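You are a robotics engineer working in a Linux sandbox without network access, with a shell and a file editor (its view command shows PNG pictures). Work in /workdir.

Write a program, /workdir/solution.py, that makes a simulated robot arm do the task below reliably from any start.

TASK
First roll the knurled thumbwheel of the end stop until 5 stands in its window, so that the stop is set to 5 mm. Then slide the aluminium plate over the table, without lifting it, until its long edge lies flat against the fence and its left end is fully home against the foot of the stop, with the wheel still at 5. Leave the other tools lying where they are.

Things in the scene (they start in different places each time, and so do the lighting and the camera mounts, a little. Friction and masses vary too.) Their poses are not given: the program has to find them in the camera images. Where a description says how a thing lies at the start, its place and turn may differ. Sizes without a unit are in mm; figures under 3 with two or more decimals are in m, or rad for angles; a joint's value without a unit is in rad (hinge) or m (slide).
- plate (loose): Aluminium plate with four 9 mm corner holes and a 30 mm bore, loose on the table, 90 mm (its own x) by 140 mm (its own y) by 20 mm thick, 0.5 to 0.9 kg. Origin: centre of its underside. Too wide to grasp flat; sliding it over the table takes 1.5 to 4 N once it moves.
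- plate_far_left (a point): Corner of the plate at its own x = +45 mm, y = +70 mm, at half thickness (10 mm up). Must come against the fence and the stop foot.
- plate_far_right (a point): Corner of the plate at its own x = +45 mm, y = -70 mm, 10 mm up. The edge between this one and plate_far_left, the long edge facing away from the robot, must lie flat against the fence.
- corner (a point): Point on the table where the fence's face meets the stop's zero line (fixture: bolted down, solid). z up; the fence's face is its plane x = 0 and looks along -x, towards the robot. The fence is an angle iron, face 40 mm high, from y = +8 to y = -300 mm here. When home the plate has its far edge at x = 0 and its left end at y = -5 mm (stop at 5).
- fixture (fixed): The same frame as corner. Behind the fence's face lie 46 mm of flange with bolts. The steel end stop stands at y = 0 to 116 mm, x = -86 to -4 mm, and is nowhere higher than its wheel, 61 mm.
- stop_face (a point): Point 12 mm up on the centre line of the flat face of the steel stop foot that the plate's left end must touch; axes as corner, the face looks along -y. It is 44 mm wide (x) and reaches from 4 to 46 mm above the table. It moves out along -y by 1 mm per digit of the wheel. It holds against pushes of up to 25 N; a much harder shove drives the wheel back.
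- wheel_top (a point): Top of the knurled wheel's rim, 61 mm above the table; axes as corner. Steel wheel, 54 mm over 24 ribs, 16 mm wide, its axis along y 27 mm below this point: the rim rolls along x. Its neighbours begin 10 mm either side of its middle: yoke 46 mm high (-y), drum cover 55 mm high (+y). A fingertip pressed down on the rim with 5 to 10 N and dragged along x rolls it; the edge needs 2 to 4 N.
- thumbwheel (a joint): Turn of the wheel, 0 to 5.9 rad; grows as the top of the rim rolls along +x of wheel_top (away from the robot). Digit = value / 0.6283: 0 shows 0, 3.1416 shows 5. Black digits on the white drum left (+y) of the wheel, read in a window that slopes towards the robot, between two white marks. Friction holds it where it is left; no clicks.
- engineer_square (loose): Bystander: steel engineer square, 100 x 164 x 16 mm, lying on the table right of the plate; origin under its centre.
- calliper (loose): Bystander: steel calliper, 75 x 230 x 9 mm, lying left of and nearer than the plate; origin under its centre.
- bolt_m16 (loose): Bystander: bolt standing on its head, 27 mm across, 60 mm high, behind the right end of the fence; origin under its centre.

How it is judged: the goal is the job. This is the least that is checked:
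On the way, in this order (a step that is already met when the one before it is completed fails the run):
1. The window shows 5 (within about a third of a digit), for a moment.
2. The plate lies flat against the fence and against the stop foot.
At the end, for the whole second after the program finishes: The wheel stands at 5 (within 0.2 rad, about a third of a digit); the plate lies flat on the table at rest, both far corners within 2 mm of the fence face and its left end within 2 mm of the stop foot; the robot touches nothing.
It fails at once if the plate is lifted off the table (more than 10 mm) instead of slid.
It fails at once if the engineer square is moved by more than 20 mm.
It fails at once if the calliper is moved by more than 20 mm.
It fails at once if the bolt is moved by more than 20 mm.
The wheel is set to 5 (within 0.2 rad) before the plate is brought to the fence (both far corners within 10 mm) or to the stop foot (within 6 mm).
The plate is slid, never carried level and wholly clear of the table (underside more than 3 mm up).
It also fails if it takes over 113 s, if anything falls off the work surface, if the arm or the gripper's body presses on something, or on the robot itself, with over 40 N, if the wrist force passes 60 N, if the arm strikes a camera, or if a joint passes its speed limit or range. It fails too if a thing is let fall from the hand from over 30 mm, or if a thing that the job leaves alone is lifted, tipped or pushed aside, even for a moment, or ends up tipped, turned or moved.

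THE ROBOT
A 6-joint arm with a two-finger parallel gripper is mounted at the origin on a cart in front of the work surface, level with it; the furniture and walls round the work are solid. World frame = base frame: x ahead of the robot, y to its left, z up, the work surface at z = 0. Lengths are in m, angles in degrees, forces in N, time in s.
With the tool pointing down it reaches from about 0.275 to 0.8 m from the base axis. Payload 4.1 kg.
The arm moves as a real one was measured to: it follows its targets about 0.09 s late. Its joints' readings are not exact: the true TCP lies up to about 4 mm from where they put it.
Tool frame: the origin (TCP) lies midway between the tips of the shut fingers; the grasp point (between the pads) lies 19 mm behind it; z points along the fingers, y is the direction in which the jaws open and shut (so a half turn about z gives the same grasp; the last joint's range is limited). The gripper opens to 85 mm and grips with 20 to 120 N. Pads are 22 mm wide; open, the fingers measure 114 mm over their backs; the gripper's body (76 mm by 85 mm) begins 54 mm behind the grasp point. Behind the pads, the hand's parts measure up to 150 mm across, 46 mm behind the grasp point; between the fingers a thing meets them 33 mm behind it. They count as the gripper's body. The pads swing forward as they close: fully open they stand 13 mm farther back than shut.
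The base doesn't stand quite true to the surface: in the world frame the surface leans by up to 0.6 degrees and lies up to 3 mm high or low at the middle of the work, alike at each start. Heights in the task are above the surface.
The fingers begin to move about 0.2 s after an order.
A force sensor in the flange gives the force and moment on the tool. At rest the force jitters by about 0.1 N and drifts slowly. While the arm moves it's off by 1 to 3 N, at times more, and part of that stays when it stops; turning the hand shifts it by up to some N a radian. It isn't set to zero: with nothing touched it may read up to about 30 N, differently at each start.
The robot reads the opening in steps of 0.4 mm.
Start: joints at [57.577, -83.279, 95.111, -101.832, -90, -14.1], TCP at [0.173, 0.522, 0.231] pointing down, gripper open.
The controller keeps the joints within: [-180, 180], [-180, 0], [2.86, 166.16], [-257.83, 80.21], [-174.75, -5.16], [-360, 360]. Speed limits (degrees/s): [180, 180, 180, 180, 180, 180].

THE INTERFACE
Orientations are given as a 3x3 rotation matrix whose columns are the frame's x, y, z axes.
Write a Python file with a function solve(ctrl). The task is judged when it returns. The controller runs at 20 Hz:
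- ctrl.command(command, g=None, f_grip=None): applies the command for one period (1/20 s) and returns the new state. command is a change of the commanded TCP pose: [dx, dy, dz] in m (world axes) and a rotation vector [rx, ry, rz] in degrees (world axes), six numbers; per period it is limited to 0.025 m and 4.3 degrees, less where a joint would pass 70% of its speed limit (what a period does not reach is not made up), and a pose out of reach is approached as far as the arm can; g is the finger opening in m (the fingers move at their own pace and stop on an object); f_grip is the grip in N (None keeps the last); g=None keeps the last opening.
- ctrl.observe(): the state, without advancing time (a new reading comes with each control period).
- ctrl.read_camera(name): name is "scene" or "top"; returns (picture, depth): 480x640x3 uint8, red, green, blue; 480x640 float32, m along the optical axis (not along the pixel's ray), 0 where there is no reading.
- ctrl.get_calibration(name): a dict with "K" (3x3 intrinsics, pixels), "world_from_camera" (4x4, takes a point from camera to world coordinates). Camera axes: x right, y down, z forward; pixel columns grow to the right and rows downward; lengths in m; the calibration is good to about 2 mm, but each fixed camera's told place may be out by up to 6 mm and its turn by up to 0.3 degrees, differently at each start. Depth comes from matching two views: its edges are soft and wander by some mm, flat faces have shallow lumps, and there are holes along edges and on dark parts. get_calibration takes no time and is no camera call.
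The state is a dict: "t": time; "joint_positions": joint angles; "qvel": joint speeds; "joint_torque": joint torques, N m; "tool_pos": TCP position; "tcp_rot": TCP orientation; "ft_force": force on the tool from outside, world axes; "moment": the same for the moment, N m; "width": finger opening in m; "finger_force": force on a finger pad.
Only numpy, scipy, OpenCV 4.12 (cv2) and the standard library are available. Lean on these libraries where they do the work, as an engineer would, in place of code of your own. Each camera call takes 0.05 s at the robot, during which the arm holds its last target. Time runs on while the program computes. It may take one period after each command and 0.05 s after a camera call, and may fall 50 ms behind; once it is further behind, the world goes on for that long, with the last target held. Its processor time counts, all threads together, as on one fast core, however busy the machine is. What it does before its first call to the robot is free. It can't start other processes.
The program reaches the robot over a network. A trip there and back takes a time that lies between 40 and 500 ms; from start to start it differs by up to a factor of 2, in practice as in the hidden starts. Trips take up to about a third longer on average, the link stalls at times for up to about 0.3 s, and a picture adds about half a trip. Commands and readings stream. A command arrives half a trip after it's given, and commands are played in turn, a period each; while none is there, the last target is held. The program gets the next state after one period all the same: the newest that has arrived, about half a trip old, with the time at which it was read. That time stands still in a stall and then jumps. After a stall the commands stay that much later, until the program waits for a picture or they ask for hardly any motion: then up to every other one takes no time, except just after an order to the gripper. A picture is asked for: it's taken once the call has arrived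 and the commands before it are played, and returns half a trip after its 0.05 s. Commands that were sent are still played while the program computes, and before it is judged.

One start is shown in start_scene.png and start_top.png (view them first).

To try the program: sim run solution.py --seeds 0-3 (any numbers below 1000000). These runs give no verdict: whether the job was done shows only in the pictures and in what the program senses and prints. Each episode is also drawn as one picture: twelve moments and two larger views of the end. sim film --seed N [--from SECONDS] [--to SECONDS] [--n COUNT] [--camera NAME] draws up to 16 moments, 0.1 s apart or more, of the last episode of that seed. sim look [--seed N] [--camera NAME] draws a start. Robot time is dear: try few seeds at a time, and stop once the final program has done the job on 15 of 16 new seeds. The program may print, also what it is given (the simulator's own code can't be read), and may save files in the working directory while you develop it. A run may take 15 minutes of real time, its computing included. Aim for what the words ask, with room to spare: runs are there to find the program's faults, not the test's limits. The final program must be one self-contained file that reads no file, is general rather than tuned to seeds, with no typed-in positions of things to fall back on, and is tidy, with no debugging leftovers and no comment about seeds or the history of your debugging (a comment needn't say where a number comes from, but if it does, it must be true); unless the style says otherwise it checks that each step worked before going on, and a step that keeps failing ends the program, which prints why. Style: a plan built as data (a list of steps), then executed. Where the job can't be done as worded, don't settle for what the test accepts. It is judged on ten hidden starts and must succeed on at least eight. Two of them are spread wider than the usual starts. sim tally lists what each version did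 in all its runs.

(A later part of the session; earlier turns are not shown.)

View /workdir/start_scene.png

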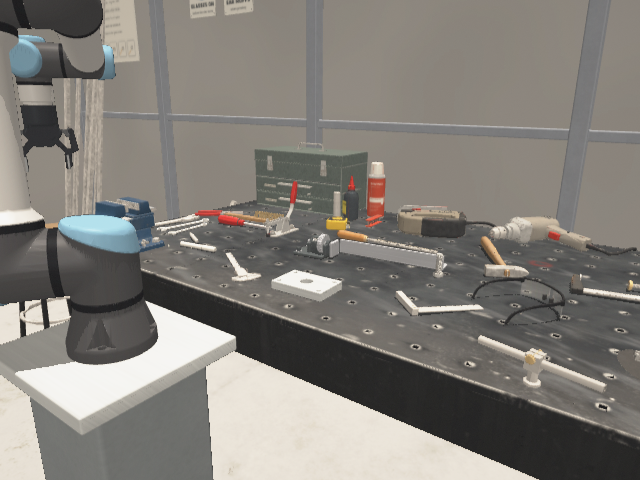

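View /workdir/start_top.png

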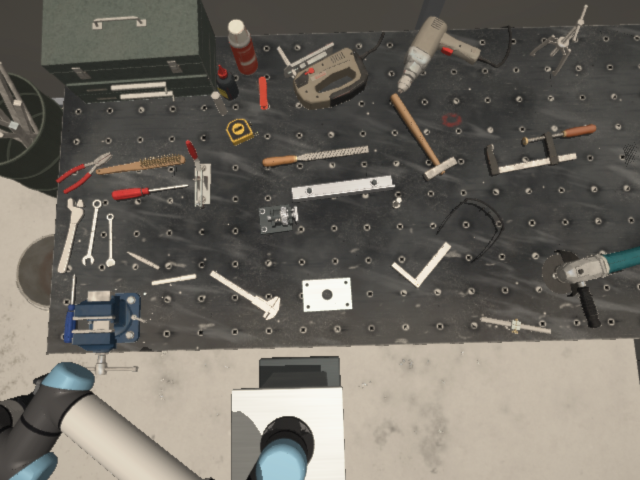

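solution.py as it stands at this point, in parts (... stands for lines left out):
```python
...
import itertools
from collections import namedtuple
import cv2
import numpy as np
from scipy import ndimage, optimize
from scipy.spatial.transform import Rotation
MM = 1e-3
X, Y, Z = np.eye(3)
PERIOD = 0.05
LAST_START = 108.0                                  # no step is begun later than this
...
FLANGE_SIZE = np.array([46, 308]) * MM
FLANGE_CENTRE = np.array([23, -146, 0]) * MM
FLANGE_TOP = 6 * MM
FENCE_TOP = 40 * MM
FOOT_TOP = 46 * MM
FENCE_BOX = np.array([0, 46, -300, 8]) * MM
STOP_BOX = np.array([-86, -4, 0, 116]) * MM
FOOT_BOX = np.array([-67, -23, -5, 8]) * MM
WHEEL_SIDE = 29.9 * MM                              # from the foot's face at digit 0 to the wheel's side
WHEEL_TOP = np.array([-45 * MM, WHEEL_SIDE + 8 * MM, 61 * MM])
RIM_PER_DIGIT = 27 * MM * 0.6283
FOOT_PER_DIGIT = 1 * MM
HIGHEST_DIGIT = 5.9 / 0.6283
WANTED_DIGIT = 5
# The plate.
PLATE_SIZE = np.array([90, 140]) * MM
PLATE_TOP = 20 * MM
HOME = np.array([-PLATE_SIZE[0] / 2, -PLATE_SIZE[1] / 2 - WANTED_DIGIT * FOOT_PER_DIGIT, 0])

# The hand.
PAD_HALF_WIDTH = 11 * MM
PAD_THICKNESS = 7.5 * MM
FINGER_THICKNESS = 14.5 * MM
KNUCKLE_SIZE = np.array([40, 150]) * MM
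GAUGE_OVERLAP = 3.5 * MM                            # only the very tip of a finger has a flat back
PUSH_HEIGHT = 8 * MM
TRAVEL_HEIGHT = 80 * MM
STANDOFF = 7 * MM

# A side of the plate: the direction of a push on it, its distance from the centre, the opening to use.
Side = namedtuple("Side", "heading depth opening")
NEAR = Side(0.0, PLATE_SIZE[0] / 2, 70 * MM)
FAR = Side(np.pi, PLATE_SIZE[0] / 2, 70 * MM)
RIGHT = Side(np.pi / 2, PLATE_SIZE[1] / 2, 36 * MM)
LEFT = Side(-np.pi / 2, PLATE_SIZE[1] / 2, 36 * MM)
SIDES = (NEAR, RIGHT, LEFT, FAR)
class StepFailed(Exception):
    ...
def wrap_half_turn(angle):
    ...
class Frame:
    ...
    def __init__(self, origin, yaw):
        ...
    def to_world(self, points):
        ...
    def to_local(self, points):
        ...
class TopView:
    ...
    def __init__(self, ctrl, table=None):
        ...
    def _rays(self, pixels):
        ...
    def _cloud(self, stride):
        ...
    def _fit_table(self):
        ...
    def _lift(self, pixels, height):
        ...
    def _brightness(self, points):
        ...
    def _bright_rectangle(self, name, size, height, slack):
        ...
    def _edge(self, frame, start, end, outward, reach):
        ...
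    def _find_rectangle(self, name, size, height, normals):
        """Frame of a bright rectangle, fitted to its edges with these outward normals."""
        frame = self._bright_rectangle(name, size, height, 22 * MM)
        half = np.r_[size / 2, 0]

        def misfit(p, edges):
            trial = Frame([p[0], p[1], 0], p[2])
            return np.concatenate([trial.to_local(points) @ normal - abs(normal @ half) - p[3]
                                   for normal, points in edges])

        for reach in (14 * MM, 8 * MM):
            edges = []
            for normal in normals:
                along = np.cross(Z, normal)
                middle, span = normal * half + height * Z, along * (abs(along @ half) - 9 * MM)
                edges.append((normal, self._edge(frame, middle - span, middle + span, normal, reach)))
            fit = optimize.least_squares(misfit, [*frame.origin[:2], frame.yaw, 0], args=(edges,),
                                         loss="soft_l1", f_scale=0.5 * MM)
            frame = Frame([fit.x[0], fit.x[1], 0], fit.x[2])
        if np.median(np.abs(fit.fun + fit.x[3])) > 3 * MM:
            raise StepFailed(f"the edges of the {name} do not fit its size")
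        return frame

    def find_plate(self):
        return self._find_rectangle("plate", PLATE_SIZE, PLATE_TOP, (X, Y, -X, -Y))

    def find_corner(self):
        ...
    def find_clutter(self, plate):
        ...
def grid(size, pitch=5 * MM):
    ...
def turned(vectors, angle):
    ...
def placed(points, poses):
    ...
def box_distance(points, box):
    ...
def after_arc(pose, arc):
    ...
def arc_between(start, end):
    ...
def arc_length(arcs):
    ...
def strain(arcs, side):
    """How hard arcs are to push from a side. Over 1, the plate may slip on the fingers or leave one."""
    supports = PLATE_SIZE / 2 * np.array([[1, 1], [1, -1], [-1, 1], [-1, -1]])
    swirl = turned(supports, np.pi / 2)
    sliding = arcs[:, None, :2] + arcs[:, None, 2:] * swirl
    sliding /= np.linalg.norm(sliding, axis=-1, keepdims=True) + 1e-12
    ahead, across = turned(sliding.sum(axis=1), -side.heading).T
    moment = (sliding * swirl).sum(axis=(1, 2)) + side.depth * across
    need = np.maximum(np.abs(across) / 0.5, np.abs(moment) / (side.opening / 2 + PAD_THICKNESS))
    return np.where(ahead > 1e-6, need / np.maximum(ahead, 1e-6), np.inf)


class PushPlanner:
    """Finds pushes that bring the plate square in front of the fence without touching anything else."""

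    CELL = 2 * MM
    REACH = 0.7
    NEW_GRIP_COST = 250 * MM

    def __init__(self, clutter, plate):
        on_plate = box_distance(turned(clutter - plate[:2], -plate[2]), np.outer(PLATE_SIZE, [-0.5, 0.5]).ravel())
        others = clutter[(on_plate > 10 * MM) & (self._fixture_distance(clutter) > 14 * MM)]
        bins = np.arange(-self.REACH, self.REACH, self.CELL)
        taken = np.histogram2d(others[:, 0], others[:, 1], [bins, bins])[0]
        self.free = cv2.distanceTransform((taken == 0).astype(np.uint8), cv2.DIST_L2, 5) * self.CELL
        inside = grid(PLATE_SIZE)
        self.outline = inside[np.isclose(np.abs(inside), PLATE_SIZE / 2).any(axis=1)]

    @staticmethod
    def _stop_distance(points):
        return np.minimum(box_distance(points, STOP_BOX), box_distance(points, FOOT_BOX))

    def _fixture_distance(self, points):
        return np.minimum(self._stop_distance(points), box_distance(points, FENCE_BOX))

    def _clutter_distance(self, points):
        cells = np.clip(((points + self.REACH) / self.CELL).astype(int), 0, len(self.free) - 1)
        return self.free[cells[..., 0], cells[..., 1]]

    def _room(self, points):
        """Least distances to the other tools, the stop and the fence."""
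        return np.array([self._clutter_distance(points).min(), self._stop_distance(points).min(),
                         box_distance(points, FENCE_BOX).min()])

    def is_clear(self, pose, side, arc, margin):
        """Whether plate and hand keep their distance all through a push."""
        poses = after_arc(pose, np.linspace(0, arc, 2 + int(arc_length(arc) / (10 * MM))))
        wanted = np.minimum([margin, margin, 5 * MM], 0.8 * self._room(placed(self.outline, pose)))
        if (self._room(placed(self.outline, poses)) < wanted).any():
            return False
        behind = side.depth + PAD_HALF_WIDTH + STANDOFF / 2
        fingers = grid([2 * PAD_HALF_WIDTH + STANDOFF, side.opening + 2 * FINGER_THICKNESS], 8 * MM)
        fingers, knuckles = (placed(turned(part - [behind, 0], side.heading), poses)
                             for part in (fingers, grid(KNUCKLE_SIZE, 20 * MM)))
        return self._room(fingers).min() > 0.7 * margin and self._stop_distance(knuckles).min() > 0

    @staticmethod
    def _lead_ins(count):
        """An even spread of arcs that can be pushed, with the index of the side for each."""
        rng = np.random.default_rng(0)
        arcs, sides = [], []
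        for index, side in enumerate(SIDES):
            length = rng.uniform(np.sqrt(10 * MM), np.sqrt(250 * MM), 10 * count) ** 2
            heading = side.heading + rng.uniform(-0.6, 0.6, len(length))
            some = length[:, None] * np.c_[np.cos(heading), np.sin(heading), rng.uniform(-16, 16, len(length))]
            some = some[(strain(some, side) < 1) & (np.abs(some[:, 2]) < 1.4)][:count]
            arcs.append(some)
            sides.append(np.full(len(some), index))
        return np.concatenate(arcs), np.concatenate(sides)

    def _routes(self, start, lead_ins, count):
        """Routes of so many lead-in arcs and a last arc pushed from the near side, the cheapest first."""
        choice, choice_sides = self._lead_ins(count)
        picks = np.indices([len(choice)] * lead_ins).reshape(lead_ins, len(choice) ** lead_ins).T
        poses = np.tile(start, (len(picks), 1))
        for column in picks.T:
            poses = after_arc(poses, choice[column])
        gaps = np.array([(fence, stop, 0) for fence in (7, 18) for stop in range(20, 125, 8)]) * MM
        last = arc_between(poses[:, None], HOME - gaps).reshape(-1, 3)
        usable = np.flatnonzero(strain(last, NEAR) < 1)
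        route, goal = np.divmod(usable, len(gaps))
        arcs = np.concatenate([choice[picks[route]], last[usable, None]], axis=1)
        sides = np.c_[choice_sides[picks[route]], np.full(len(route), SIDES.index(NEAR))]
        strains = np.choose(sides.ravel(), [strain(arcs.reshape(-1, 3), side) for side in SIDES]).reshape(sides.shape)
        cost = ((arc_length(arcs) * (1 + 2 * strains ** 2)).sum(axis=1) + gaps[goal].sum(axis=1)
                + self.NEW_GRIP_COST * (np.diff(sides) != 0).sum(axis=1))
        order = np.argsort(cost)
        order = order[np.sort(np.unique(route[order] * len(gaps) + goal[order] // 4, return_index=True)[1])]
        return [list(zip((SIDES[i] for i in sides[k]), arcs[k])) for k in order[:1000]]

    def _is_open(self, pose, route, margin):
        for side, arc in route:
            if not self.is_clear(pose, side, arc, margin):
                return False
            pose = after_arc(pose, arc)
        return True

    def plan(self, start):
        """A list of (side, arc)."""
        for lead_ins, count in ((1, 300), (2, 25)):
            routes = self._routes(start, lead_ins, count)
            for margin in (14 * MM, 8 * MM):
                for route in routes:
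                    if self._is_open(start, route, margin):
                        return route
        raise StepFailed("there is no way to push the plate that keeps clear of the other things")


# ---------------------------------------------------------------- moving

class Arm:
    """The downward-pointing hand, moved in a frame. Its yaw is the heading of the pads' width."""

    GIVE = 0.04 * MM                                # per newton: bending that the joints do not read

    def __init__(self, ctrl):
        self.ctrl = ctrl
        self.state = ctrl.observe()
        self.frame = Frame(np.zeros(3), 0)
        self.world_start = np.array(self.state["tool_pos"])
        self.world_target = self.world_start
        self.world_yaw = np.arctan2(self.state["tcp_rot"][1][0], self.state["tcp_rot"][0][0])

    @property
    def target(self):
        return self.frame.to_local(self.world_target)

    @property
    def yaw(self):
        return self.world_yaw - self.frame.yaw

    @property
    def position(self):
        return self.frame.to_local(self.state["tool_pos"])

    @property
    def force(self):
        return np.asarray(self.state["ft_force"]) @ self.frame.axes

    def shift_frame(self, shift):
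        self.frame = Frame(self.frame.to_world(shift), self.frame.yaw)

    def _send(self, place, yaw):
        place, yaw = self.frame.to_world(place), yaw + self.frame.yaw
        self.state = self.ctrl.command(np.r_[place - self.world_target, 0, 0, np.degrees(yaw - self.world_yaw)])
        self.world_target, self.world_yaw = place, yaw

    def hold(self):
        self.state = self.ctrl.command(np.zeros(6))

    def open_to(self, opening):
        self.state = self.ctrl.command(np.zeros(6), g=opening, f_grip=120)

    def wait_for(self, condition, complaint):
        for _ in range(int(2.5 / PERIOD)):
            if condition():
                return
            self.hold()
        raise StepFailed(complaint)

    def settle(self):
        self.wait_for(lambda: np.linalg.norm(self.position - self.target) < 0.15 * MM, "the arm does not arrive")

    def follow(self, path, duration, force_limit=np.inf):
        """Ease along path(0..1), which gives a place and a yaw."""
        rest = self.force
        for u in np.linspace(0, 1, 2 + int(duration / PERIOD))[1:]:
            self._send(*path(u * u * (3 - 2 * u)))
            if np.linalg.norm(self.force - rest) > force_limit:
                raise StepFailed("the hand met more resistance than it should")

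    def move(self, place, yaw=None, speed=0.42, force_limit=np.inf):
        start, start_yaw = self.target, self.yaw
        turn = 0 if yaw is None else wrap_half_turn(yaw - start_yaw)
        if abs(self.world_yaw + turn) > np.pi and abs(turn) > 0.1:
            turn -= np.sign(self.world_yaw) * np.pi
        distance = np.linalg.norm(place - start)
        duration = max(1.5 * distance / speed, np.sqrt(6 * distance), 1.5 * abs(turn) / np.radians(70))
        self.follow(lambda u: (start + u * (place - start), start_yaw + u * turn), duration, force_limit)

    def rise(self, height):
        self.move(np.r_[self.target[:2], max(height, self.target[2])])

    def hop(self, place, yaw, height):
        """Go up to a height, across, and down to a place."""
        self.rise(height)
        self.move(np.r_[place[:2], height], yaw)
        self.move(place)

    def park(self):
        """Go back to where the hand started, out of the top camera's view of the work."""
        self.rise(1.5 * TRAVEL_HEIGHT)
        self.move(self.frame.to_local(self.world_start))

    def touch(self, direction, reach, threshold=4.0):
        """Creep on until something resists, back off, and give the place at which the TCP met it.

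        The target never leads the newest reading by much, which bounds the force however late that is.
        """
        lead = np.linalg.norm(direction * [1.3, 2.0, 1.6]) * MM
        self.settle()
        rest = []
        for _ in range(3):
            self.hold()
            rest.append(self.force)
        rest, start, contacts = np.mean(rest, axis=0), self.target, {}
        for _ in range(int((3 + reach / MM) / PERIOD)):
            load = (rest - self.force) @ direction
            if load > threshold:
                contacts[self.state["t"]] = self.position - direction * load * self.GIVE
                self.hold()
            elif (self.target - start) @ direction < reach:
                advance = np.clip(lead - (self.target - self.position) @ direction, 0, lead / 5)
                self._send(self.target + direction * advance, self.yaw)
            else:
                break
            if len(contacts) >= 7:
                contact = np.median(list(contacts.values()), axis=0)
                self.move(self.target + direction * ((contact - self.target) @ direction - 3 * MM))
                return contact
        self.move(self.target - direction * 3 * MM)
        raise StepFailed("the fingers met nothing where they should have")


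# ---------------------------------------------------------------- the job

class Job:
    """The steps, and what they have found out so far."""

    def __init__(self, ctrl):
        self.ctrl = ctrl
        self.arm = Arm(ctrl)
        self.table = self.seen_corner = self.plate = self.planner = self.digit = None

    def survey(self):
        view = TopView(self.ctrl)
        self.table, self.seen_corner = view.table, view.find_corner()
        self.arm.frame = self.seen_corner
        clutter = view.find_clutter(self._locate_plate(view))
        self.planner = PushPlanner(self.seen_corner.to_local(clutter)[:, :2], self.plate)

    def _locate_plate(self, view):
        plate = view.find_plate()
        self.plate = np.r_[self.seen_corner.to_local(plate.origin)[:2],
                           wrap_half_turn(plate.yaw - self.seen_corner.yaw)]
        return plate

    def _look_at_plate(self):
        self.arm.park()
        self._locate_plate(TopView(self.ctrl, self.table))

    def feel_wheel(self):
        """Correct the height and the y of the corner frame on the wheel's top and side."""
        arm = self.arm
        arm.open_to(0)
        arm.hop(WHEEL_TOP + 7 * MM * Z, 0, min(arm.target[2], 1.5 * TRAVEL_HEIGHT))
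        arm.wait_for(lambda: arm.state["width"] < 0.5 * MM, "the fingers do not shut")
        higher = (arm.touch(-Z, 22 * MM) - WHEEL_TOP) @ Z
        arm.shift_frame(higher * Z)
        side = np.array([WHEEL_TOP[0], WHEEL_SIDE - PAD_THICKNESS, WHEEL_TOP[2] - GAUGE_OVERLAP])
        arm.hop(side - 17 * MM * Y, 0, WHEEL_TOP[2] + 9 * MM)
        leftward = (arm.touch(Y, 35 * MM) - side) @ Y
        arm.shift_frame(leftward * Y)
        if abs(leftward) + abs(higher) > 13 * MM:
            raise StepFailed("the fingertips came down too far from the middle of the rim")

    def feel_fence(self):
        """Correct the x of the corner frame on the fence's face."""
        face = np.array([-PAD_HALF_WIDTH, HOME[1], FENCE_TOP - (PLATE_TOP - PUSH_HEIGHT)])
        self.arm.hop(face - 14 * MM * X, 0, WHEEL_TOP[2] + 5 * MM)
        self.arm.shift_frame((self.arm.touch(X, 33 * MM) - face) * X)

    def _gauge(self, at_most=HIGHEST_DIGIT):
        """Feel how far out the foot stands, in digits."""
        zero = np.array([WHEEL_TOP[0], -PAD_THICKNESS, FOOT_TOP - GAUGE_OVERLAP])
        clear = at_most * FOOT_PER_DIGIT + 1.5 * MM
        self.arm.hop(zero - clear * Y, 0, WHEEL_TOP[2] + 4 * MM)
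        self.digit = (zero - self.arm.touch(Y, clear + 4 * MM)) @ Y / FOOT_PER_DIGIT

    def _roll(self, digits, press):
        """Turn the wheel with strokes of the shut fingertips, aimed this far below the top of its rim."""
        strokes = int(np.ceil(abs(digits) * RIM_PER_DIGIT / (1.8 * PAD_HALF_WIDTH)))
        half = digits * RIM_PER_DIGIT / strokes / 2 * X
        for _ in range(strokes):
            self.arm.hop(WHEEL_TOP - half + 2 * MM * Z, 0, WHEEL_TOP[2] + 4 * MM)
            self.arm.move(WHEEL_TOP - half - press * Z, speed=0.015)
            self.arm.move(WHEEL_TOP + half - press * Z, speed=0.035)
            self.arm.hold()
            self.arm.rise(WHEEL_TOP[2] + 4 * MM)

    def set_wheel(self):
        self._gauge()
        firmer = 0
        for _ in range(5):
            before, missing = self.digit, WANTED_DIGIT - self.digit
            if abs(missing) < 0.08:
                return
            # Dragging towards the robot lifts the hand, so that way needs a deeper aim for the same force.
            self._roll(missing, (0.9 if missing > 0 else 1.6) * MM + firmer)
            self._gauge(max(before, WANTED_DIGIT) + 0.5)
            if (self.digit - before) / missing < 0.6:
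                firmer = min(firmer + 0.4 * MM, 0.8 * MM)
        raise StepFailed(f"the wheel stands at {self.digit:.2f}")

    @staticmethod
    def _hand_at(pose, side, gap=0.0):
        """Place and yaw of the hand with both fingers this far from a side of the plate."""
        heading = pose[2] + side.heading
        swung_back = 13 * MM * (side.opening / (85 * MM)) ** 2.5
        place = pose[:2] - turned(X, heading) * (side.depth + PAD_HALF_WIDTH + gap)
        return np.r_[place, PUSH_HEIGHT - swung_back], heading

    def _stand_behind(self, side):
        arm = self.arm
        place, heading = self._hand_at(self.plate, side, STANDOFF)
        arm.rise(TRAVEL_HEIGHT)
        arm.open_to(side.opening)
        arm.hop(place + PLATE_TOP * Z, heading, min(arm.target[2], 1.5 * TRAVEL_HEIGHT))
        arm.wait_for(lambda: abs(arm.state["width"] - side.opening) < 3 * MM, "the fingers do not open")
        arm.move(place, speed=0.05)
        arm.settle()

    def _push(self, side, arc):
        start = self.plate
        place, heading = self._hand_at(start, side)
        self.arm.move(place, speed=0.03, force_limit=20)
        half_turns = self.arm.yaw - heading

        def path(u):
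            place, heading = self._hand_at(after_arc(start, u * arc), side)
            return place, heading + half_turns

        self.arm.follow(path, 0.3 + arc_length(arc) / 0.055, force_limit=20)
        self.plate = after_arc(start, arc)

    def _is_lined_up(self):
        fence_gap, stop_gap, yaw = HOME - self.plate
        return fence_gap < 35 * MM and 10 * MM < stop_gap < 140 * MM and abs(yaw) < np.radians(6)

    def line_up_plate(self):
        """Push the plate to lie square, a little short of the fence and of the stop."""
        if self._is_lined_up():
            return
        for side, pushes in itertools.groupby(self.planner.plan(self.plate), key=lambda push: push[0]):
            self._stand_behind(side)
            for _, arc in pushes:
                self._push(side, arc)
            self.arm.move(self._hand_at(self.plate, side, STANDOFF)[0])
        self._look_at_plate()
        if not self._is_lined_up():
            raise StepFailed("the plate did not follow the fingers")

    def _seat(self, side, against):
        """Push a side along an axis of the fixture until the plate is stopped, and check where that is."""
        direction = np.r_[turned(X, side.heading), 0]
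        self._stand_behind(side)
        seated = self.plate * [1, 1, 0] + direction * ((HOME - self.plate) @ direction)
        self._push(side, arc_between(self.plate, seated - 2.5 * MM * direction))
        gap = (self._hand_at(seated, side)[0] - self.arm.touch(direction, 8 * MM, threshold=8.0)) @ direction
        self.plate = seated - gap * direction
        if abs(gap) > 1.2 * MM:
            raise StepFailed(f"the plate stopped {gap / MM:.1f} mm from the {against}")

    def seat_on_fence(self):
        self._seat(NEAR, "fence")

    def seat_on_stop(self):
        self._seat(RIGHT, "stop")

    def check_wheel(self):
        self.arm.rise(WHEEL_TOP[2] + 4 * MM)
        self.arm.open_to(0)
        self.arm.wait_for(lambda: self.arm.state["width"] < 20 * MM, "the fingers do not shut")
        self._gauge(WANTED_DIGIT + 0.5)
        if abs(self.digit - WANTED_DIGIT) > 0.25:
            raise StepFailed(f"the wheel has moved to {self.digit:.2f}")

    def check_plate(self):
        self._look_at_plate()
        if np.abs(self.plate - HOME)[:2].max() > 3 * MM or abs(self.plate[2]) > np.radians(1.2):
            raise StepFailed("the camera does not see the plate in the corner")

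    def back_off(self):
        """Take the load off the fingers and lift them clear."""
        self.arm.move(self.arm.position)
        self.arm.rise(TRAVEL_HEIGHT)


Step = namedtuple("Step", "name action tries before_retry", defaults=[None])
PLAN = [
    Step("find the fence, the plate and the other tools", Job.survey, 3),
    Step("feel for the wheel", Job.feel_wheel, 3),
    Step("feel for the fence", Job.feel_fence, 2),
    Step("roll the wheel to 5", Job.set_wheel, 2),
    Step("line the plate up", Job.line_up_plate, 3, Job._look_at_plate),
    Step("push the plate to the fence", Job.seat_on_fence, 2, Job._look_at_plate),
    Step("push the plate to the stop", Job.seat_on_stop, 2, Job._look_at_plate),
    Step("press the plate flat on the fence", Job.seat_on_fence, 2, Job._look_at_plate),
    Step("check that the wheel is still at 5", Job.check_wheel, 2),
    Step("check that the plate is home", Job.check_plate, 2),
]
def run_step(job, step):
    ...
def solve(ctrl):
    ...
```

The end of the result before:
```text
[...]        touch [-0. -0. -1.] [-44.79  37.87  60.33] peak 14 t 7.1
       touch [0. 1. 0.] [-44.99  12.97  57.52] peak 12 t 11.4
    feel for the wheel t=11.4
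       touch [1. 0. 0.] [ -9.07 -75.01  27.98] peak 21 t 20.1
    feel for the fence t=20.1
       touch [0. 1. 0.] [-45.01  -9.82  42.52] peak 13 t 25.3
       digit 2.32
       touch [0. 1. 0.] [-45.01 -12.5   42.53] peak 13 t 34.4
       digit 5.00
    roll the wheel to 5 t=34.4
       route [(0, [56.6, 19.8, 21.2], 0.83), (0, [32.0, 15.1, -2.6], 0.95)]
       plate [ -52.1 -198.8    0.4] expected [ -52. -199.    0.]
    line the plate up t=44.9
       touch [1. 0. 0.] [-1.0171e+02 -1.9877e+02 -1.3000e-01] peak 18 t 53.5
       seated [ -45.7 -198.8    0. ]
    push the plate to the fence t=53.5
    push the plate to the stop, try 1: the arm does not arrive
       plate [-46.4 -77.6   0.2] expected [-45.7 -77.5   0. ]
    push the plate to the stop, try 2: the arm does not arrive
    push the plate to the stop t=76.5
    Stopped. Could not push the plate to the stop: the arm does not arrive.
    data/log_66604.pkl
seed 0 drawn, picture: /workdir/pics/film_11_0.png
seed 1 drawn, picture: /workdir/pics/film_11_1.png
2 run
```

```bash
cd /workdir; python3 - <<'E'
s=open('solution.py').read()
s=s.replace("""        gap = (self._hand_at(seated, side)[0] - self.arm.touch(direction, 8 * MM, threshold=8.0)) @ direction
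""","""        self.arm.move(self.arm.target - 1.2 * MM * direction)       # unload the fingers, to zero the force
        gap = (self._hand_at(seated, side)[0] - self.arm.touch(direction, 10 * MM, threshold=8.0)) @ direction
""")
s=s.replace("""    Step("push the plate to the fence", Job.seat_on_fence, 2, Job._look_at_plate),
""","").replace("press the plate flat on the fence","push the plate along the foot to the fence")
s=s.replace("fence_gap < 35 * MM and 10 * MM < stop_gap < 140 * MM and abs(yaw) < np.radians(6)","fence_gap < 22 * MM and 8 * MM < stop_gap < 140 * MM and abs(yaw) < np.radians(3)")
s=s.replace("for fence in (7, 18)","for fence in (7, 16)").replace("_look_at_plate","look_at_plate").replace("PAD_THICKNESS = 7.5","PAD_THICKNESS = 7")
open('solution.py','w').write(s)
E
cat solution.py dbg.py dbg2.py > d.py; sim run d.py --seeds 1,6,9,11 | tee out.txt; python3 plot.py $(grep -o 'data/log.*' out.txt | head -1) s3 s4 s5 s6
```

View /workdir/pics/a.png

```text
seed 1: ran (74.18 s, 0.13 s of it while the program computed)
  peaks (forces smoothed over 0.04 s; joint_speed as a share of its limit): {'wrist_N': 21.42, 'joint_speed': 0.4}
  printed:
       plate [-142.1 -226.5  -18.6] expected None
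    find the fence, the plate and the other tools t=0.0
       touch [-0. -0. -1.] [-44.79  37.87  60.33] peak 14 t 7.1
       touch [0. 1. 0.] [-44.99  12.96  57.52] peak 12 t 11.2
    feel for the wheel t=11.2
       touch [1. 0. 0.] [ -9.12 -75.    27.98] peak 22 t 20.1
    feel for the fence t=20.1
       touch [0. 1. 0.] [-45.01  -9.31  42.52] peak 13 t 25.2
       digit 2.31
       touch [0. 1. 0.] [-45.   -11.97  42.53] peak 13 t 34.3
       digit 4.97
    roll the wheel to 5 t=34.3
       route [(0, [56.6, 19.8, 21.2], 0.84), (0, [32.0, 15.1, -2.6], 0.95)]
       plate [ -52.2 -198.8    0.4] expected [ -52. -199.    0.]
    line the plate up t=44.8
       touch [0. 1. 0.] [ -52.42 -156.4     6.55] peak 12 t 56.0
       seated [-52.2 -75.4   0. ]
    push the plate to the stop t=56.0
       touch [1. 0. 0.] [-101.31  -75.35   -0.18] peak 16 t 64.3
       seated [-45.3 -75.4   0. ]
    push the plate along the foot to the fence t=64.3
       touch [0. 1. 0.] [-45.01 -11.98  42.52] peak 12 t 69.1
       digit 4.98
    check that the wheel is still at 5 t=69.1
       plate [-46.  -75.9   0.1] expected [-45.3 -75.4   0. ]
    check that the plate is home t=72.2
    Done. The stop gauges 4.98 mm and the plate is home.
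    data/log_66605.pkl
seed 6: ran (76.43 s, 0.15 s of it while the program computed)
  peaks (forces smoothed over 0.04 s; joint_speed as a share of its limit): {'wrist_N': 21.84, 'joint_speed': 0.56}
  printed:
       plate [-100.1 -295.1    4.4] expected None
    find the fence, the plate and the other tools t=0.0
       touch [-0. -0. -1.] [-44.82  37.91  60.5 ] peak 13 t 6.5
       touch [0. 1. 0.] [-44.99  22.94  57.49] peak 12 t 11.8
    feel for the wheel t=11.8
       touch [1. 0. 0.] [-12.12 -75.    27.95] peak 22 t 18.7
    feel for the fence t=18.7
       touch [0. 1. 0.] [-45.    -8.94  42.49] peak 13 t 23.3
       digit 1.94
       touch [0. 1. 0.] [-45.   -11.98  42.49] peak 13 t 32.4
       digit 4.98
    roll the wheel to 5 t=32.4
       route [(1, [6.2, 96.1, 1.5], 0.13), (0, [51.0, 5.2, -6.0], 0.21)]
       plate [ -51.8 -191.     0.5] expected [ -52. -191.    0.]
    line the plate up t=49.0
       touch [0. 1. 0.] [ -52.   -156.46    6.52] peak 14 t 59.3
       seated [-51.8 -75.5   0. ]
    push the plate to the stop t=59.3
       touch [1. 0. 0.] [-101.44  -75.36   -0.29] peak 16 t 67.0
       seated [-45.4 -75.5   0. ]
    push the plate along the foot to the fence t=67.0
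       touch [0. 1. 0.] [-45.   -11.98  42.49] peak 13 t 71.5
       digit 4.98
    check that the wheel is still at 5 t=71.5
       plate [-46.2 -75.6   0.2] expected [-45.4 -75.5   0. ]
    check that the plate is home t=74.6
    Done. The stop gauges 4.98 mm and the plate is home.
    data/log_64884.pkl
seed 9: ran (69.06 s, 0.1 s of it while the program computed)
  peaks (forces smoothed over 0.04 s; joint_speed as a share of its limit): {'wrist_N': 21.86, 'joint_speed': 0.41}
  printed:
       plate [-117.7 -202.7   31.3] expected None
    find the fence, the plate and the other tools t=0.0
       touch [-0. -0. -1.] [-44.62  37.91  60.01] peak 12 t 6.7
       touch [0. 1. 0.] [-44.96  19.32  57.51] peak 12 t 11.7
    feel for the wheel t=11.7
       touch [1. 0. 0.] [-21.81 -75.    27.98] peak 22 t 15.8
    feel for the fence t=15.8
       touch [0. 1. 0.] [-44.98  -7.97  42.51] peak 12 t 20.8
       digit 0.97
       touch [0. 1. 0.] [-44.99 -12.07  42.5 ] peak 12 t 31.6
       digit 5.07
    roll the wheel to 5 t=31.6
       route [(0, [10.9, 1.2, -2.3], 0.22), (0, [63.0, 14.2, -29.0], 0.44)]
       plate [ -52.  -165.9    0.4] expected [ -52. -167.    0.]
    line the plate up t=41.7
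       touch [0. 1. 0.] [ -52.14 -156.39    6.54] peak 12 t 51.5
       seated [-52.  -75.4   0. ]
    push the plate to the stop t=51.5
       touch [1. 0. 0.] [-101.29  -75.31   -0.14] peak 18 t 59.7
       seated [-45.3 -75.4   0. ]
    push the plate along the foot to the fence t=59.7
       touch [0. 1. 0.] [-44.98 -12.09  42.5 ] peak 13 t 64.1
       digit 5.09
    check that the wheel is still at 5 t=64.1
       plate [-46.1 -74.6   0.1] expected [-45.3 -75.4   0. ]
    check that the plate is home t=67.1
    Done. The stop gauges 5.09 mm and the plate is home.
    data/log_66853.pkl
seed 11: ran (70.87 s, 0.1 s of it while the program computed)
  peaks (forces smoothed over 0.04 s; joint_speed as a share of its limit): {'wrist_N': 23.91, 'joint_speed': 0.34}
  printed:
       plate [-120.6 -113.8   14.5] expected None
    find the fence, the plate and the other tools t=0.0
       touch [-0. -0. -1.] [-44.78  37.91  60.61] peak 19 t 6.0
       touch [0. 1. 0.] [-44.97  22.93  57.46] peak 13 t 11.4
    feel for the wheel t=11.4
       touch [1. 0. 0.] [ -3.7  -75.01  27.93] peak 24 t 20.3
    feel for the fence t=20.3
       touch [0. 1. 0.] [-44.98  -8.57  42.47] peak 16 t 25.1
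       digit 1.57
       touch [0. 1. 0.] [-44.98 -11.98  42.47] peak 15 t 34.4
       digit 4.98
    roll the wheel to 5 t=34.4
       route [(0, [15.2, 0.9, 2.2], 0.19), (0, [55.9, 5.9, -16.7], 0.22)]
       plate [-54.2 -94.3   0.5] expected [-52. -95.   0.]
    line the plate up t=43.5
       touch [0. 1. 0.] [ -54.29 -156.36    6.52] peak 14 t 51.6
       seated [-54.2 -75.4   0. ]
    push the plate to the stop t=51.6
       touch [1. 0. 0.] [-101.44  -75.29   -0.32] peak 15 t 59.7
       seated [-45.4 -75.4   0. ]
    push the plate along the foot to the fence t=59.7
       touch [0. 1. 0.] [-44.97 -11.95  42.46] peak 14 t 64.3
       digit 4.95
    check that the wheel is still at 5 t=64.3
    check that the plate is home, try 1: the edges of the plate do not fit its size
    check that the plate is home, try 2: the edges of the plate do not fit its size
    check that the plate is home t=69.3
    Stopped. Could not check that the plate is home: the edges of the plate do not fit its size.
    data/log_56861.pkl
seed 1 drawn, picture: /workdir/pics/film_15_1.png
seed 6 drawn, picture: /workdir/pics/film_15_6.png
seed 9 drawn, picture: /workdir/pics/film_15_9.png
seed 11 drawn, picture: /workdir/pics/film_15_11.png
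4 run
```

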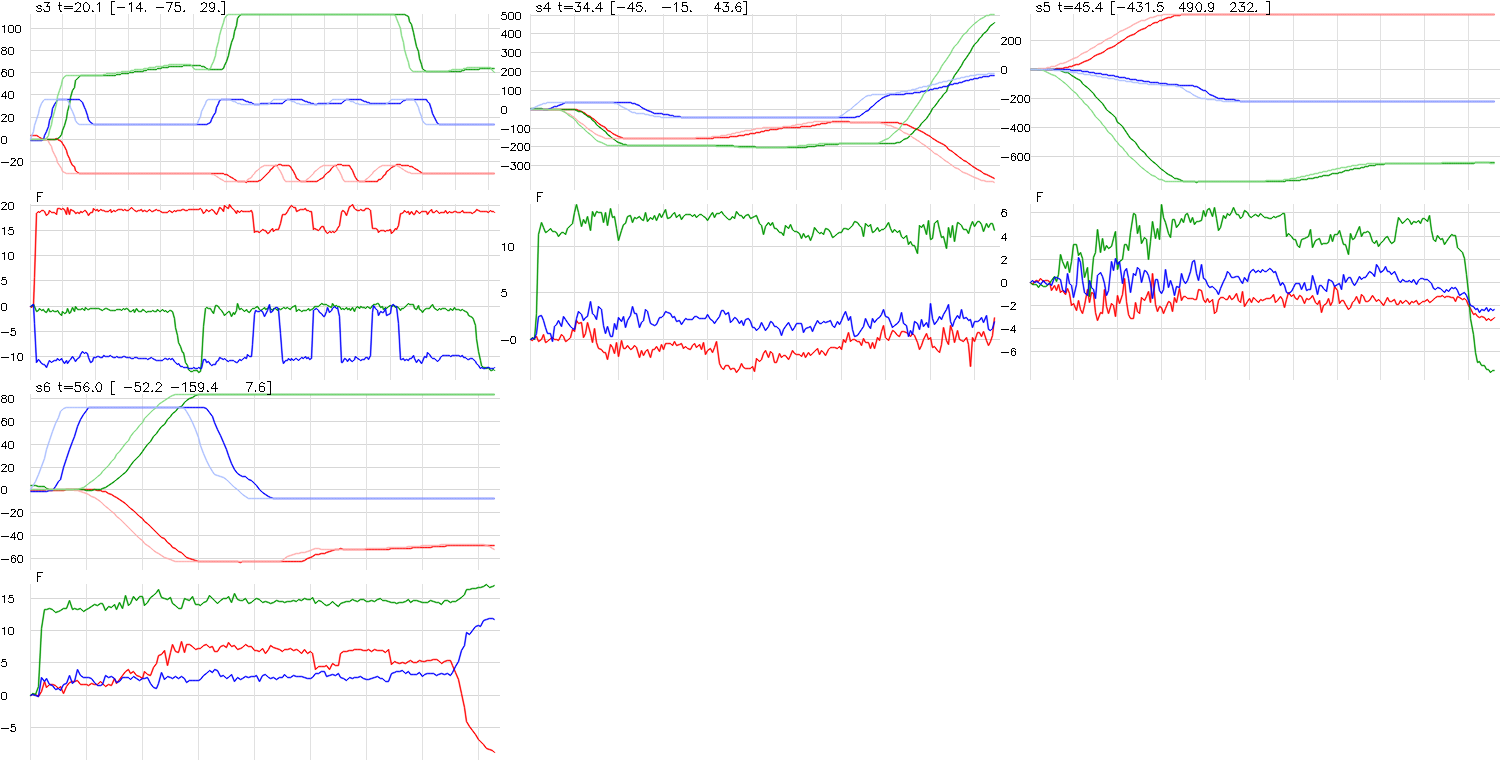

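View /workdir/pics/film_15_11.png

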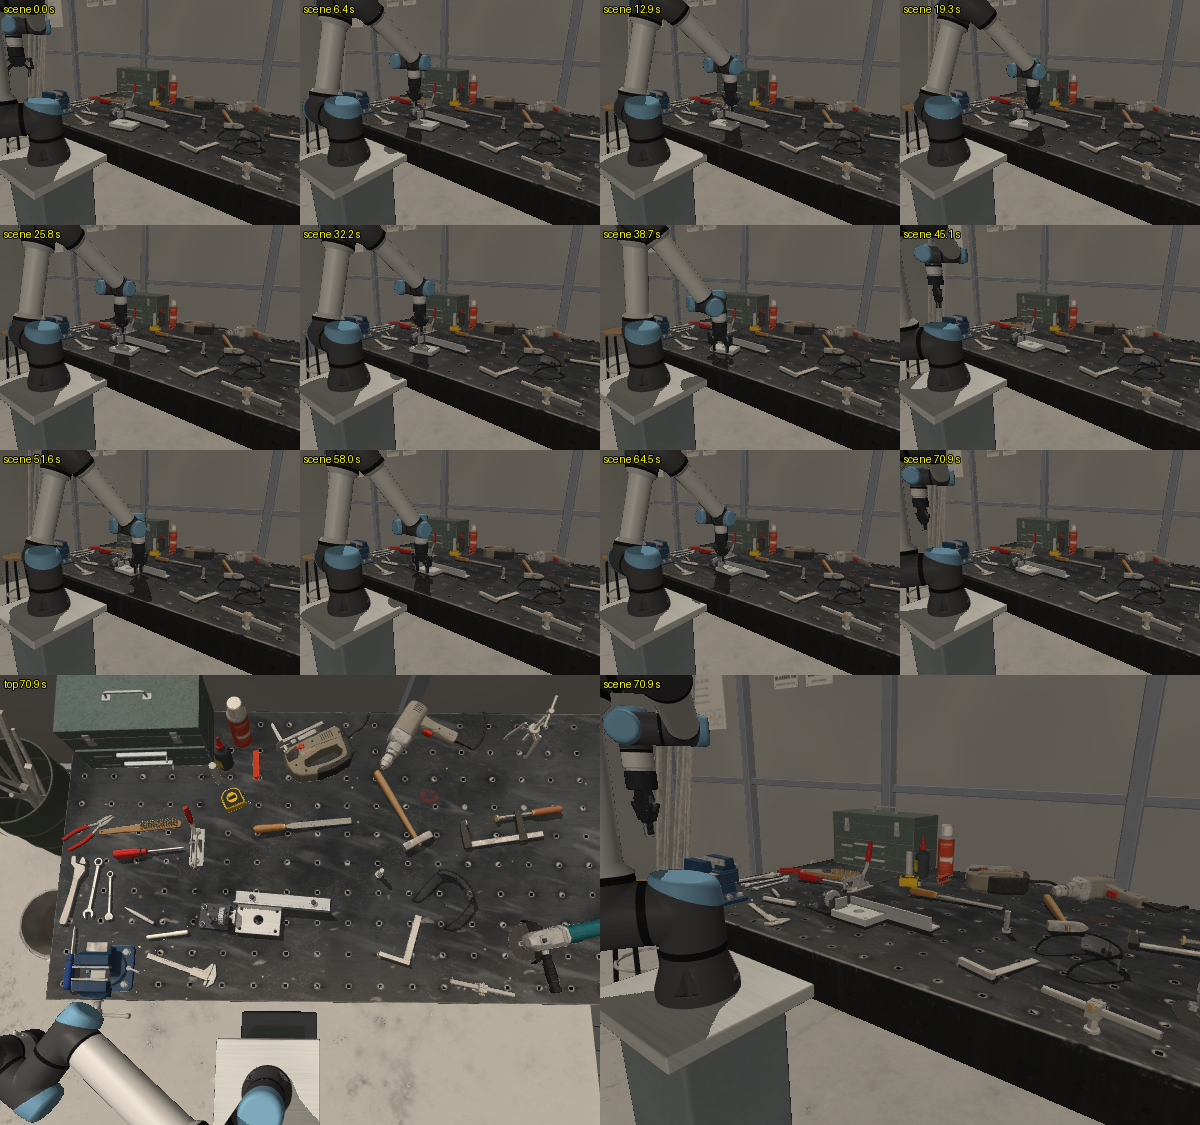

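```bash
cd /workdir; python3 - <<'E'
s=open('solution.py').read()
def R(a,b):
    global s
    assert s.count(a)==1,a
    s=s.replace(a,b)
R("size, height, 22 * MM)","size, height, 30 * MM)")
R("""abs(normal @ half) - p[3]
                                   for normal, points in edges])""","""abs(normal @ half) for normal, points in edges])""")
R("(14 * MM, 8 * MM):\n            edges","(18 * MM, 8 * MM):\n            edges")
R("frame.yaw, 0], args","frame.yaw], args")
R("np.abs(fit.fun + fit.x[3])) > 3 * MM","np.abs(fit.fun)) > 1.5 * MM")
R("do not fit its size","do not fit its shape")
R("""        return self._find_rectangle("plate", PLATE_SIZE, PLATE_TOP, (X, Y, -X, -Y))""",'''        """Goes by the near and right edges, as the fixture can shade or hide the other two."""
        return self._find_rectangle("plate", PLATE_SIZE, PLATE_TOP, (-X, -Y))''')
a=s.index("    def feel_wheel");b=s.index("    def _gauge")
s=s[:a]+'''    def feel_fence(self):
        """Correct the x of the corner frame on the fence's face."""
        arm = self.arm
        face = np.array([-PAD_HALF_WIDTH, HOME[1], (FENCE_TOP + PLATE_TOP) / 2])
        arm.open_to(0)
        arm.hop(face - SIGHT_ERROR * X, 0, min(arm.target[2], HIGH_TRAVEL))
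        arm.wait_for(lambda: arm.state["width"] < 0.5 * MM, "the fingers do not shut")
        arm.shift_frame((arm.touch(X, 2 * SIGHT_ERROR) - face) * X)

    def feel_wheel(self):
        """Correct the height and the y of the corner frame on the wheel's top and side."""
        arm = self.arm
        above = WHEEL_TOP + 7 * MM * Z
        arm.hop(above, 0, above[2])
        higher = (arm.touch(-Z, 22 * MM) - WHEEL_TOP) @ Z
        arm.shift_frame(higher * Z)
        side = np.array([WHEEL_TOP[0], WHEEL_SIDE - PAD_THICKNESS, WHEEL_TOP[2] - GAUGE_OVERLAP])
        arm.hop(side - SIGHT_ERROR * Y, 0, above[2])
        leftward = (arm.touch(Y, 2 * SIGHT_ERROR) - side) @ Y
        arm.shift_frame(leftward * Y)
        if abs(leftward) + abs(higher) > 13 * MM:
            raise StepFailed("the fingertips came down too far from the middle of the rim")

'''+s[b:]
R("""    Step("feel for the wheel", Job.feel_wheel, 3),
    Step("feel for the fence", Job.feel_fence, 2),
""","""    Step("feel for the fence", Job.feel_fence, 2),
    Step("feel for the wheel", Job.feel_wheel, 3),
""")
s=s.replace("1.5 * TRAVEL_HEIGHT","HIGH_TRAVEL")
R("STANDOFF = 7 * MM\n","""HIGH_TRAVEL = 120 * MM                              # on the way to and from the parking place
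STANDOFF = 7 * MM                                   # between the plate and fingers coming down beside it
SIGHT_ERROR = 19 * MM                               # room for the camera and the arm to disagree
""")
R("(0.9 if missing","(0.8 if missing")
open('solution.py','w').write(s)
E
for s in $(seq 24 103); do sim look --seed $s --camera top; done | tail -1
cat > tv.py <<'E'
from solution import *
import pickle,glob
d=pickle.load(open('data/g_377769.pkl','rb'))['top']
class C:
    def __init__(s,im): s.im=im
    def read_camera(s,n): return s.im,d['dep'][0]
    def get_calibration(s,n): return d['cal']
Q=[];import collections,time;K=collections.Counter()
for fn in sorted(glob.glob('pics/look_*.png')):
    if fn.endswith('look_1.png'): continue
    try:
        v=TopView(C(cv2.imread(fn)[...,::-1].copy()));f=v.find_corner();p=v.find_plate()
        q=np.r_[f.to_local(p.origin)[:2],p.yaw-f.yaw];P=PushPlanner(f.to_local(v.find_clutter(p))[:,:2],q);t0=time.time();r=P.plan(q)
        w=v._brightness(f.to_world([WHEEL_TOP]))[0]
        Q.append(np.r_[f.origin[:2],f.yaw,q,w,P._room(placed(P.outline,q)),time.time()-t0]);K[tuple(SIDES.index(s) for s,a in r)]+=1
    except StepFailed as e: print(fn,e)
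np.set_printoptions(suppress=True,precision=3,linewidth=150);print(len(Q),K);print(np.min(Q,0));print(np.max(Q,0))
E
python3 tv.py; cat solution.py dbg.py dbg2.py > d.py; sim run d.py --seeds 11,23,14 | grep -v touch
```

```text
picture: /workdir/pics/look_102.png
pics/look_10.png there is no way to push the plate that keeps clear of the other things
pics/look_100.png there is no way to push the plate that keeps clear of the other things
pics/look_101.png there is no way to push the plate that keeps clear of the other things
pics/look_102.png there is no way to push the plate that keeps clear of the other things
pics/look_11.png there is no way to push the plate that keeps clear of the other things
pics/look_12.png there is no way to push the plate that keeps clear of the other things
pics/look_13.png there is no way to push the plate that keeps clear of the other things
pics/look_15.png there is no way to push the plate that keeps clear of the other things
pics/look_16.png there is no way to push the plate that keeps clear of the other things
pics/look_17.png there is no way to push the plate that keeps clear of the other things
pics/look_18.png there is no way to push the plate that keeps clear of the other things
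pics/look_19.png there is no way to push the plate that keeps clear of the other things
pics/look_20.png there is no way to push the plate that keeps clear of the other things
pics/look_21.png there is no way to push the plate that keeps clear of the other things
pics/look_22.png there is no way to push the plate that keeps clear of the other things
pics/look_23.png there is no way to push the plate that keeps clear of the other things
pics/look_24.png there is no way to push the plate that keeps clear of the other things
pics/look_25.png there is no way to push the plate that keeps clear of the other things
pics/look_26.png there is no way to push the plate that keeps clear of the other things
pics/look_27.png there is no way to push the plate that keeps clear of the other things
pics/look_28.png there is no way to push the plate that keeps clear of the other things
pics/look_29.png there is no way to push the plate that keeps clear of the other things
pics/look_3.png there is no way to push the plate that keeps clear of the other things
pics/look_30.png there is no way to push the plate that keeps clear of the other things
pics/look_31.png there is no way to push the plate that keeps clear of the other things
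pics/look_32.png there is no way to push the plate that keeps clear of the other things
pics/look_33.png there is no way to push the plate that keeps clear of the other things
pics/look_34.png there is no way to push the plate that keeps clear of the other things
pics/look_35.png there is no way to push the plate that keeps clear of the other things
pics/look_36.png there is no way to push the plate that keeps clear of the other things
pics/look_38.png there is no way to push the plate that keeps clear of the other things
pics/look_39.png there is no way to push the plate that keeps clear of the other things
pics/look_4.png there is no way to push the plate that keeps clear of the other things
pics/look_40.png there is no way to push the plate that keeps clear of the other things
pics/look_41.png there is no way to push the plate that keeps clear of the other things
pics/look_42.png there is no way to push the plate that keeps clear of the other things
pics/look_43.png there is no way to push the plate that keeps clear of the other things
pics/look_44.png there is no way to push the plate that keeps clear of the other things
pics/look_45.png there is no way to push the plate that keeps clear of the other things
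pics/look_46.png there is no way to push the plate that keeps clear of the other things
pics/look_48.png there is no way to push the plate that keeps clear of the other things
pics/look_49.png there is no way to push the plate that keeps clear of the other things
pics/look_5.png there is no way to push the plate that keeps clear of the other things
pics/look_50.png there is no way to push the plate that keeps clear of the other things
pics/look_51.png there is no way to push the plate that keeps clear of the other things
pics/look_52.png there is no way to push the plate that keeps clear of the other things
pics/look_53.png there is no way to push the plate that keeps clear of the other things
pics/look_54.png there is no way to push the plate that keeps clear of the other things
pics/look_55.png there is no way to push the plate that keeps clear of the other things
pics/look_56.png there is no way to push the plate that keeps clear of the other things
pics/look_57.png there is no way to push the plate that keeps clear of the other things
pics/look_58.png there is no way to push the plate that keeps clear of the other things
pics/look_59.png there is no way to push the plate that keeps clear of the other things
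pics/look_6.png there is no way to push the plate that keeps clear of the other things
pics/look_60.png there is no way to push the plate that keeps clear of the other things
pics/look_61.png there is no way to push the plate that keeps clear of the other things
pics/look_63.png there is no way to push the plate that keeps clear of the other things
pics/look_65.png there is no way to push the plate that keeps clear of the other things
pics/look_67.png there is no way to push the plate that keeps clear of the other things
pics/look_68.png there is no way to push the plate that keeps clear of the other things
pics/look_69.png there is no way to push the plate that keeps clear of the other things
pics/look_7.png there is no way to push the plate that keeps clear of the other things
pics/look_70.png there is no way to push the plate that keeps clear of the other things
pics/look_71.png there is no way to push the plate that keeps clear of the other things
pics/look_72.png there is no way to push the plate that keeps clear of the other things
pics/look_73.png there is no way to push the plate that keeps clear of the other things
pics/look_74.png there is no way to push the plate that keeps clear of the other things
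pics/look_75.png there is no way to push the plate that keeps clear of the other things
pics/look_76.png there is no way to push the plate that keeps clear of the other things
pics/look_77.png there is no way to push the plate that keeps clear of the other things
pics/look_78.png there is no way to push the plate that keeps clear of the other things
pics/look_79.png there is no way to push the plate that keeps clear of the other things
pics/look_8.png there is no way to push the plate that keeps clear of the other things
pics/look_80.png there is no way to push the plate that keeps clear of the other things
pics/look_81.png there is no way to push the plate that keeps clear of the other things
pics/look_83.png there is no way to push the plate that keeps clear of the other things
pics/look_85.png there is no way to push the plate that keeps clear of the other things
pics/look_86.png there is no way to push the plate that keeps clear of the other things
pics/look_87.png there is no way to push the plate that keeps clear of the other things
pics/look_88.png there is no way to push the plate that keeps clear of the other things
pics/look_89.png there is no way to push the plate that keeps clear of the other things
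pics/look_9.png there is no way to push the plate that keeps clear of the other things
pics/look_90.png there is no way to push the plate that keeps clear of the other things
pics/look_91.png there is no way to push the plate that keeps clear of the other things
pics/look_92.png there is no way to push the plate that keeps clear of the other things
pics/look_93.png there is no way to push the plate that keeps clear of the other things
pics/look_94.png there is no way to push the plate that keeps clear of the other things
pics/look_95.png there is no way to push the plate that keeps clear of the other things
pics/look_96.png there is no way to push the plate that keeps clear of the other things
pics/look_97.png there is no way to push the plate that keeps clear of the other things
pics/look_98.png there is no way to push the plate that keeps clear of the other things
pics/look_99.png there is no way to push the plate that keeps clear of the other things
8 Counter({(0, 0): 4, (1, 0): 3, (2, 0): 1})
[  0.534  -0.109  -0.139  -0.177  -0.265  -0.481 161.065   0.009   0.018   0.045   0.042]
[  0.706   0.075   0.07   -0.098  -0.053   0.552 225.344   0.06    0.19    0.126   1.09 ]
seed 11: ran (70.99 s, 0.08 s of it while the program computed)
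  peaks (forces smoothed over 0.04 s; joint_speed as a share of its limit): {'wrist_N': 22.69, 'joint_speed': 0.34}
  printed:
       plate [-119.7 -114.5   14.4] expected None
    find the fence, the plate and the other tools t=0.0
    feel for the fence t=12.9
    feel for the wheel t=23.1
       digit 1.52
       digit 4.95
    roll the wheel to 5 t=36.6
       route [(0, [12.3, -1.4, -1.6], 0.24), (0, [56.3, 3.7, -12.8], 0.15)]
       plate [ -52.3 -102.2    0.6] expected [ -52. -103.    0.]
    line the plate up t=45.7
       seated [-52.3 -75.3   0. ]
    push the plate to the stop t=54.2
       seated [-45.4 -75.3   0. ]
    push the plate along the foot to the fence t=61.9
       digit 4.93
    check that the wheel is still at 5 t=66.5
       plate [-45.1 -76.6   0.3] expected [-45.4 -75.3   0. ]
    check that the plate is home t=69.2
    Done. The stop gauges 4.93 mm and the plate is home.
    data/log_56864.pkl
seed 23: ran (72.75 s, 0.09 s of it while the program computed)
  peaks (forces smoothed over 0.04 s; joint_speed as a share of its limit): {'wrist_N': 20.56, 'joint_speed': 0.35}
  printed:
       plate [-100.2 -214.9   -1.1] expected None
    find the fence, the plate and the other tools t=0.0
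    feel for the fence t=9.8
    feel for the wheel t=19.6
       digit 0.16
       digit 4.93
    roll the wheel to 5 t=36.1
       route [(0, [19.6, 6.6, 1.9], 0.68), (0, [28.6, 9.1, -0.8], 0.64)]
       plate [-5.330e+01 -1.991e+02  1.000e-01] expected [ -52. -199.    0.]
    line the plate up t=45.5
       seated [-53.3 -75.3   0. ]
    push the plate to the stop t=56.1
       seated [-45.1 -75.3   0. ]
    push the plate along the foot to the fence t=63.5
       digit 4.94
    check that the wheel is still at 5 t=67.8
       plate [-45.5 -75.5  -0.1] expected [-45.1 -75.3   0. ]
    check that the plate is home t=71.1
    Done. The stop gauges 4.94 mm and the plate is home.
    data/log_71767.pkl
seed 14: ran (80.27 s, 0.1 s of it while the program computed)
  peaks (forces smoothed over 0.04 s; joint_speed as a share of its limit): {'wrist_N': 19.88, 'joint_speed': 0.62}
  printed:
       plate [-223.6 -345.1  -10.4] expected None
    find the fence, the plate and the other tools t=0.0
    feel for the fence t=11.2
    feel for the wheel t=20.2
       digit 2.54
       digit 4.97
    roll the wheel to 5 t=33.0
       route [(1, [7.8, 171.5, 8.2], 0.09), (0, [144.8, 11.5, 2.2], 0.16)]
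       plate [ -53.2 -168.5    0.7] expected [ -52. -167.    0.]
    line the plate up t=52.7
       seated [-53.2 -75.4   0. ]
    push the plate to the stop t=62.8
       seated [-45.7 -75.4   0. ]
    push the plate along the foot to the fence t=70.7
       digit 4.95
    check that the wheel is still at 5 t=75.3
       plate [-47.  -75.9   0.4] expected [-45.7 -75.4   0. ]
    check that the plate is home t=78.4
    Done. The stop gauges 4.95 mm and the plate is home.
    data/log_67088.pkl
seed 11 drawn, picture: /workdir/pics/film_18_11.png
seed 14 drawn, picture: /workdir/pics/film_18_14.png
seed 23 drawn, picture: /workdir/pics/film_18_23.png
3 run
```

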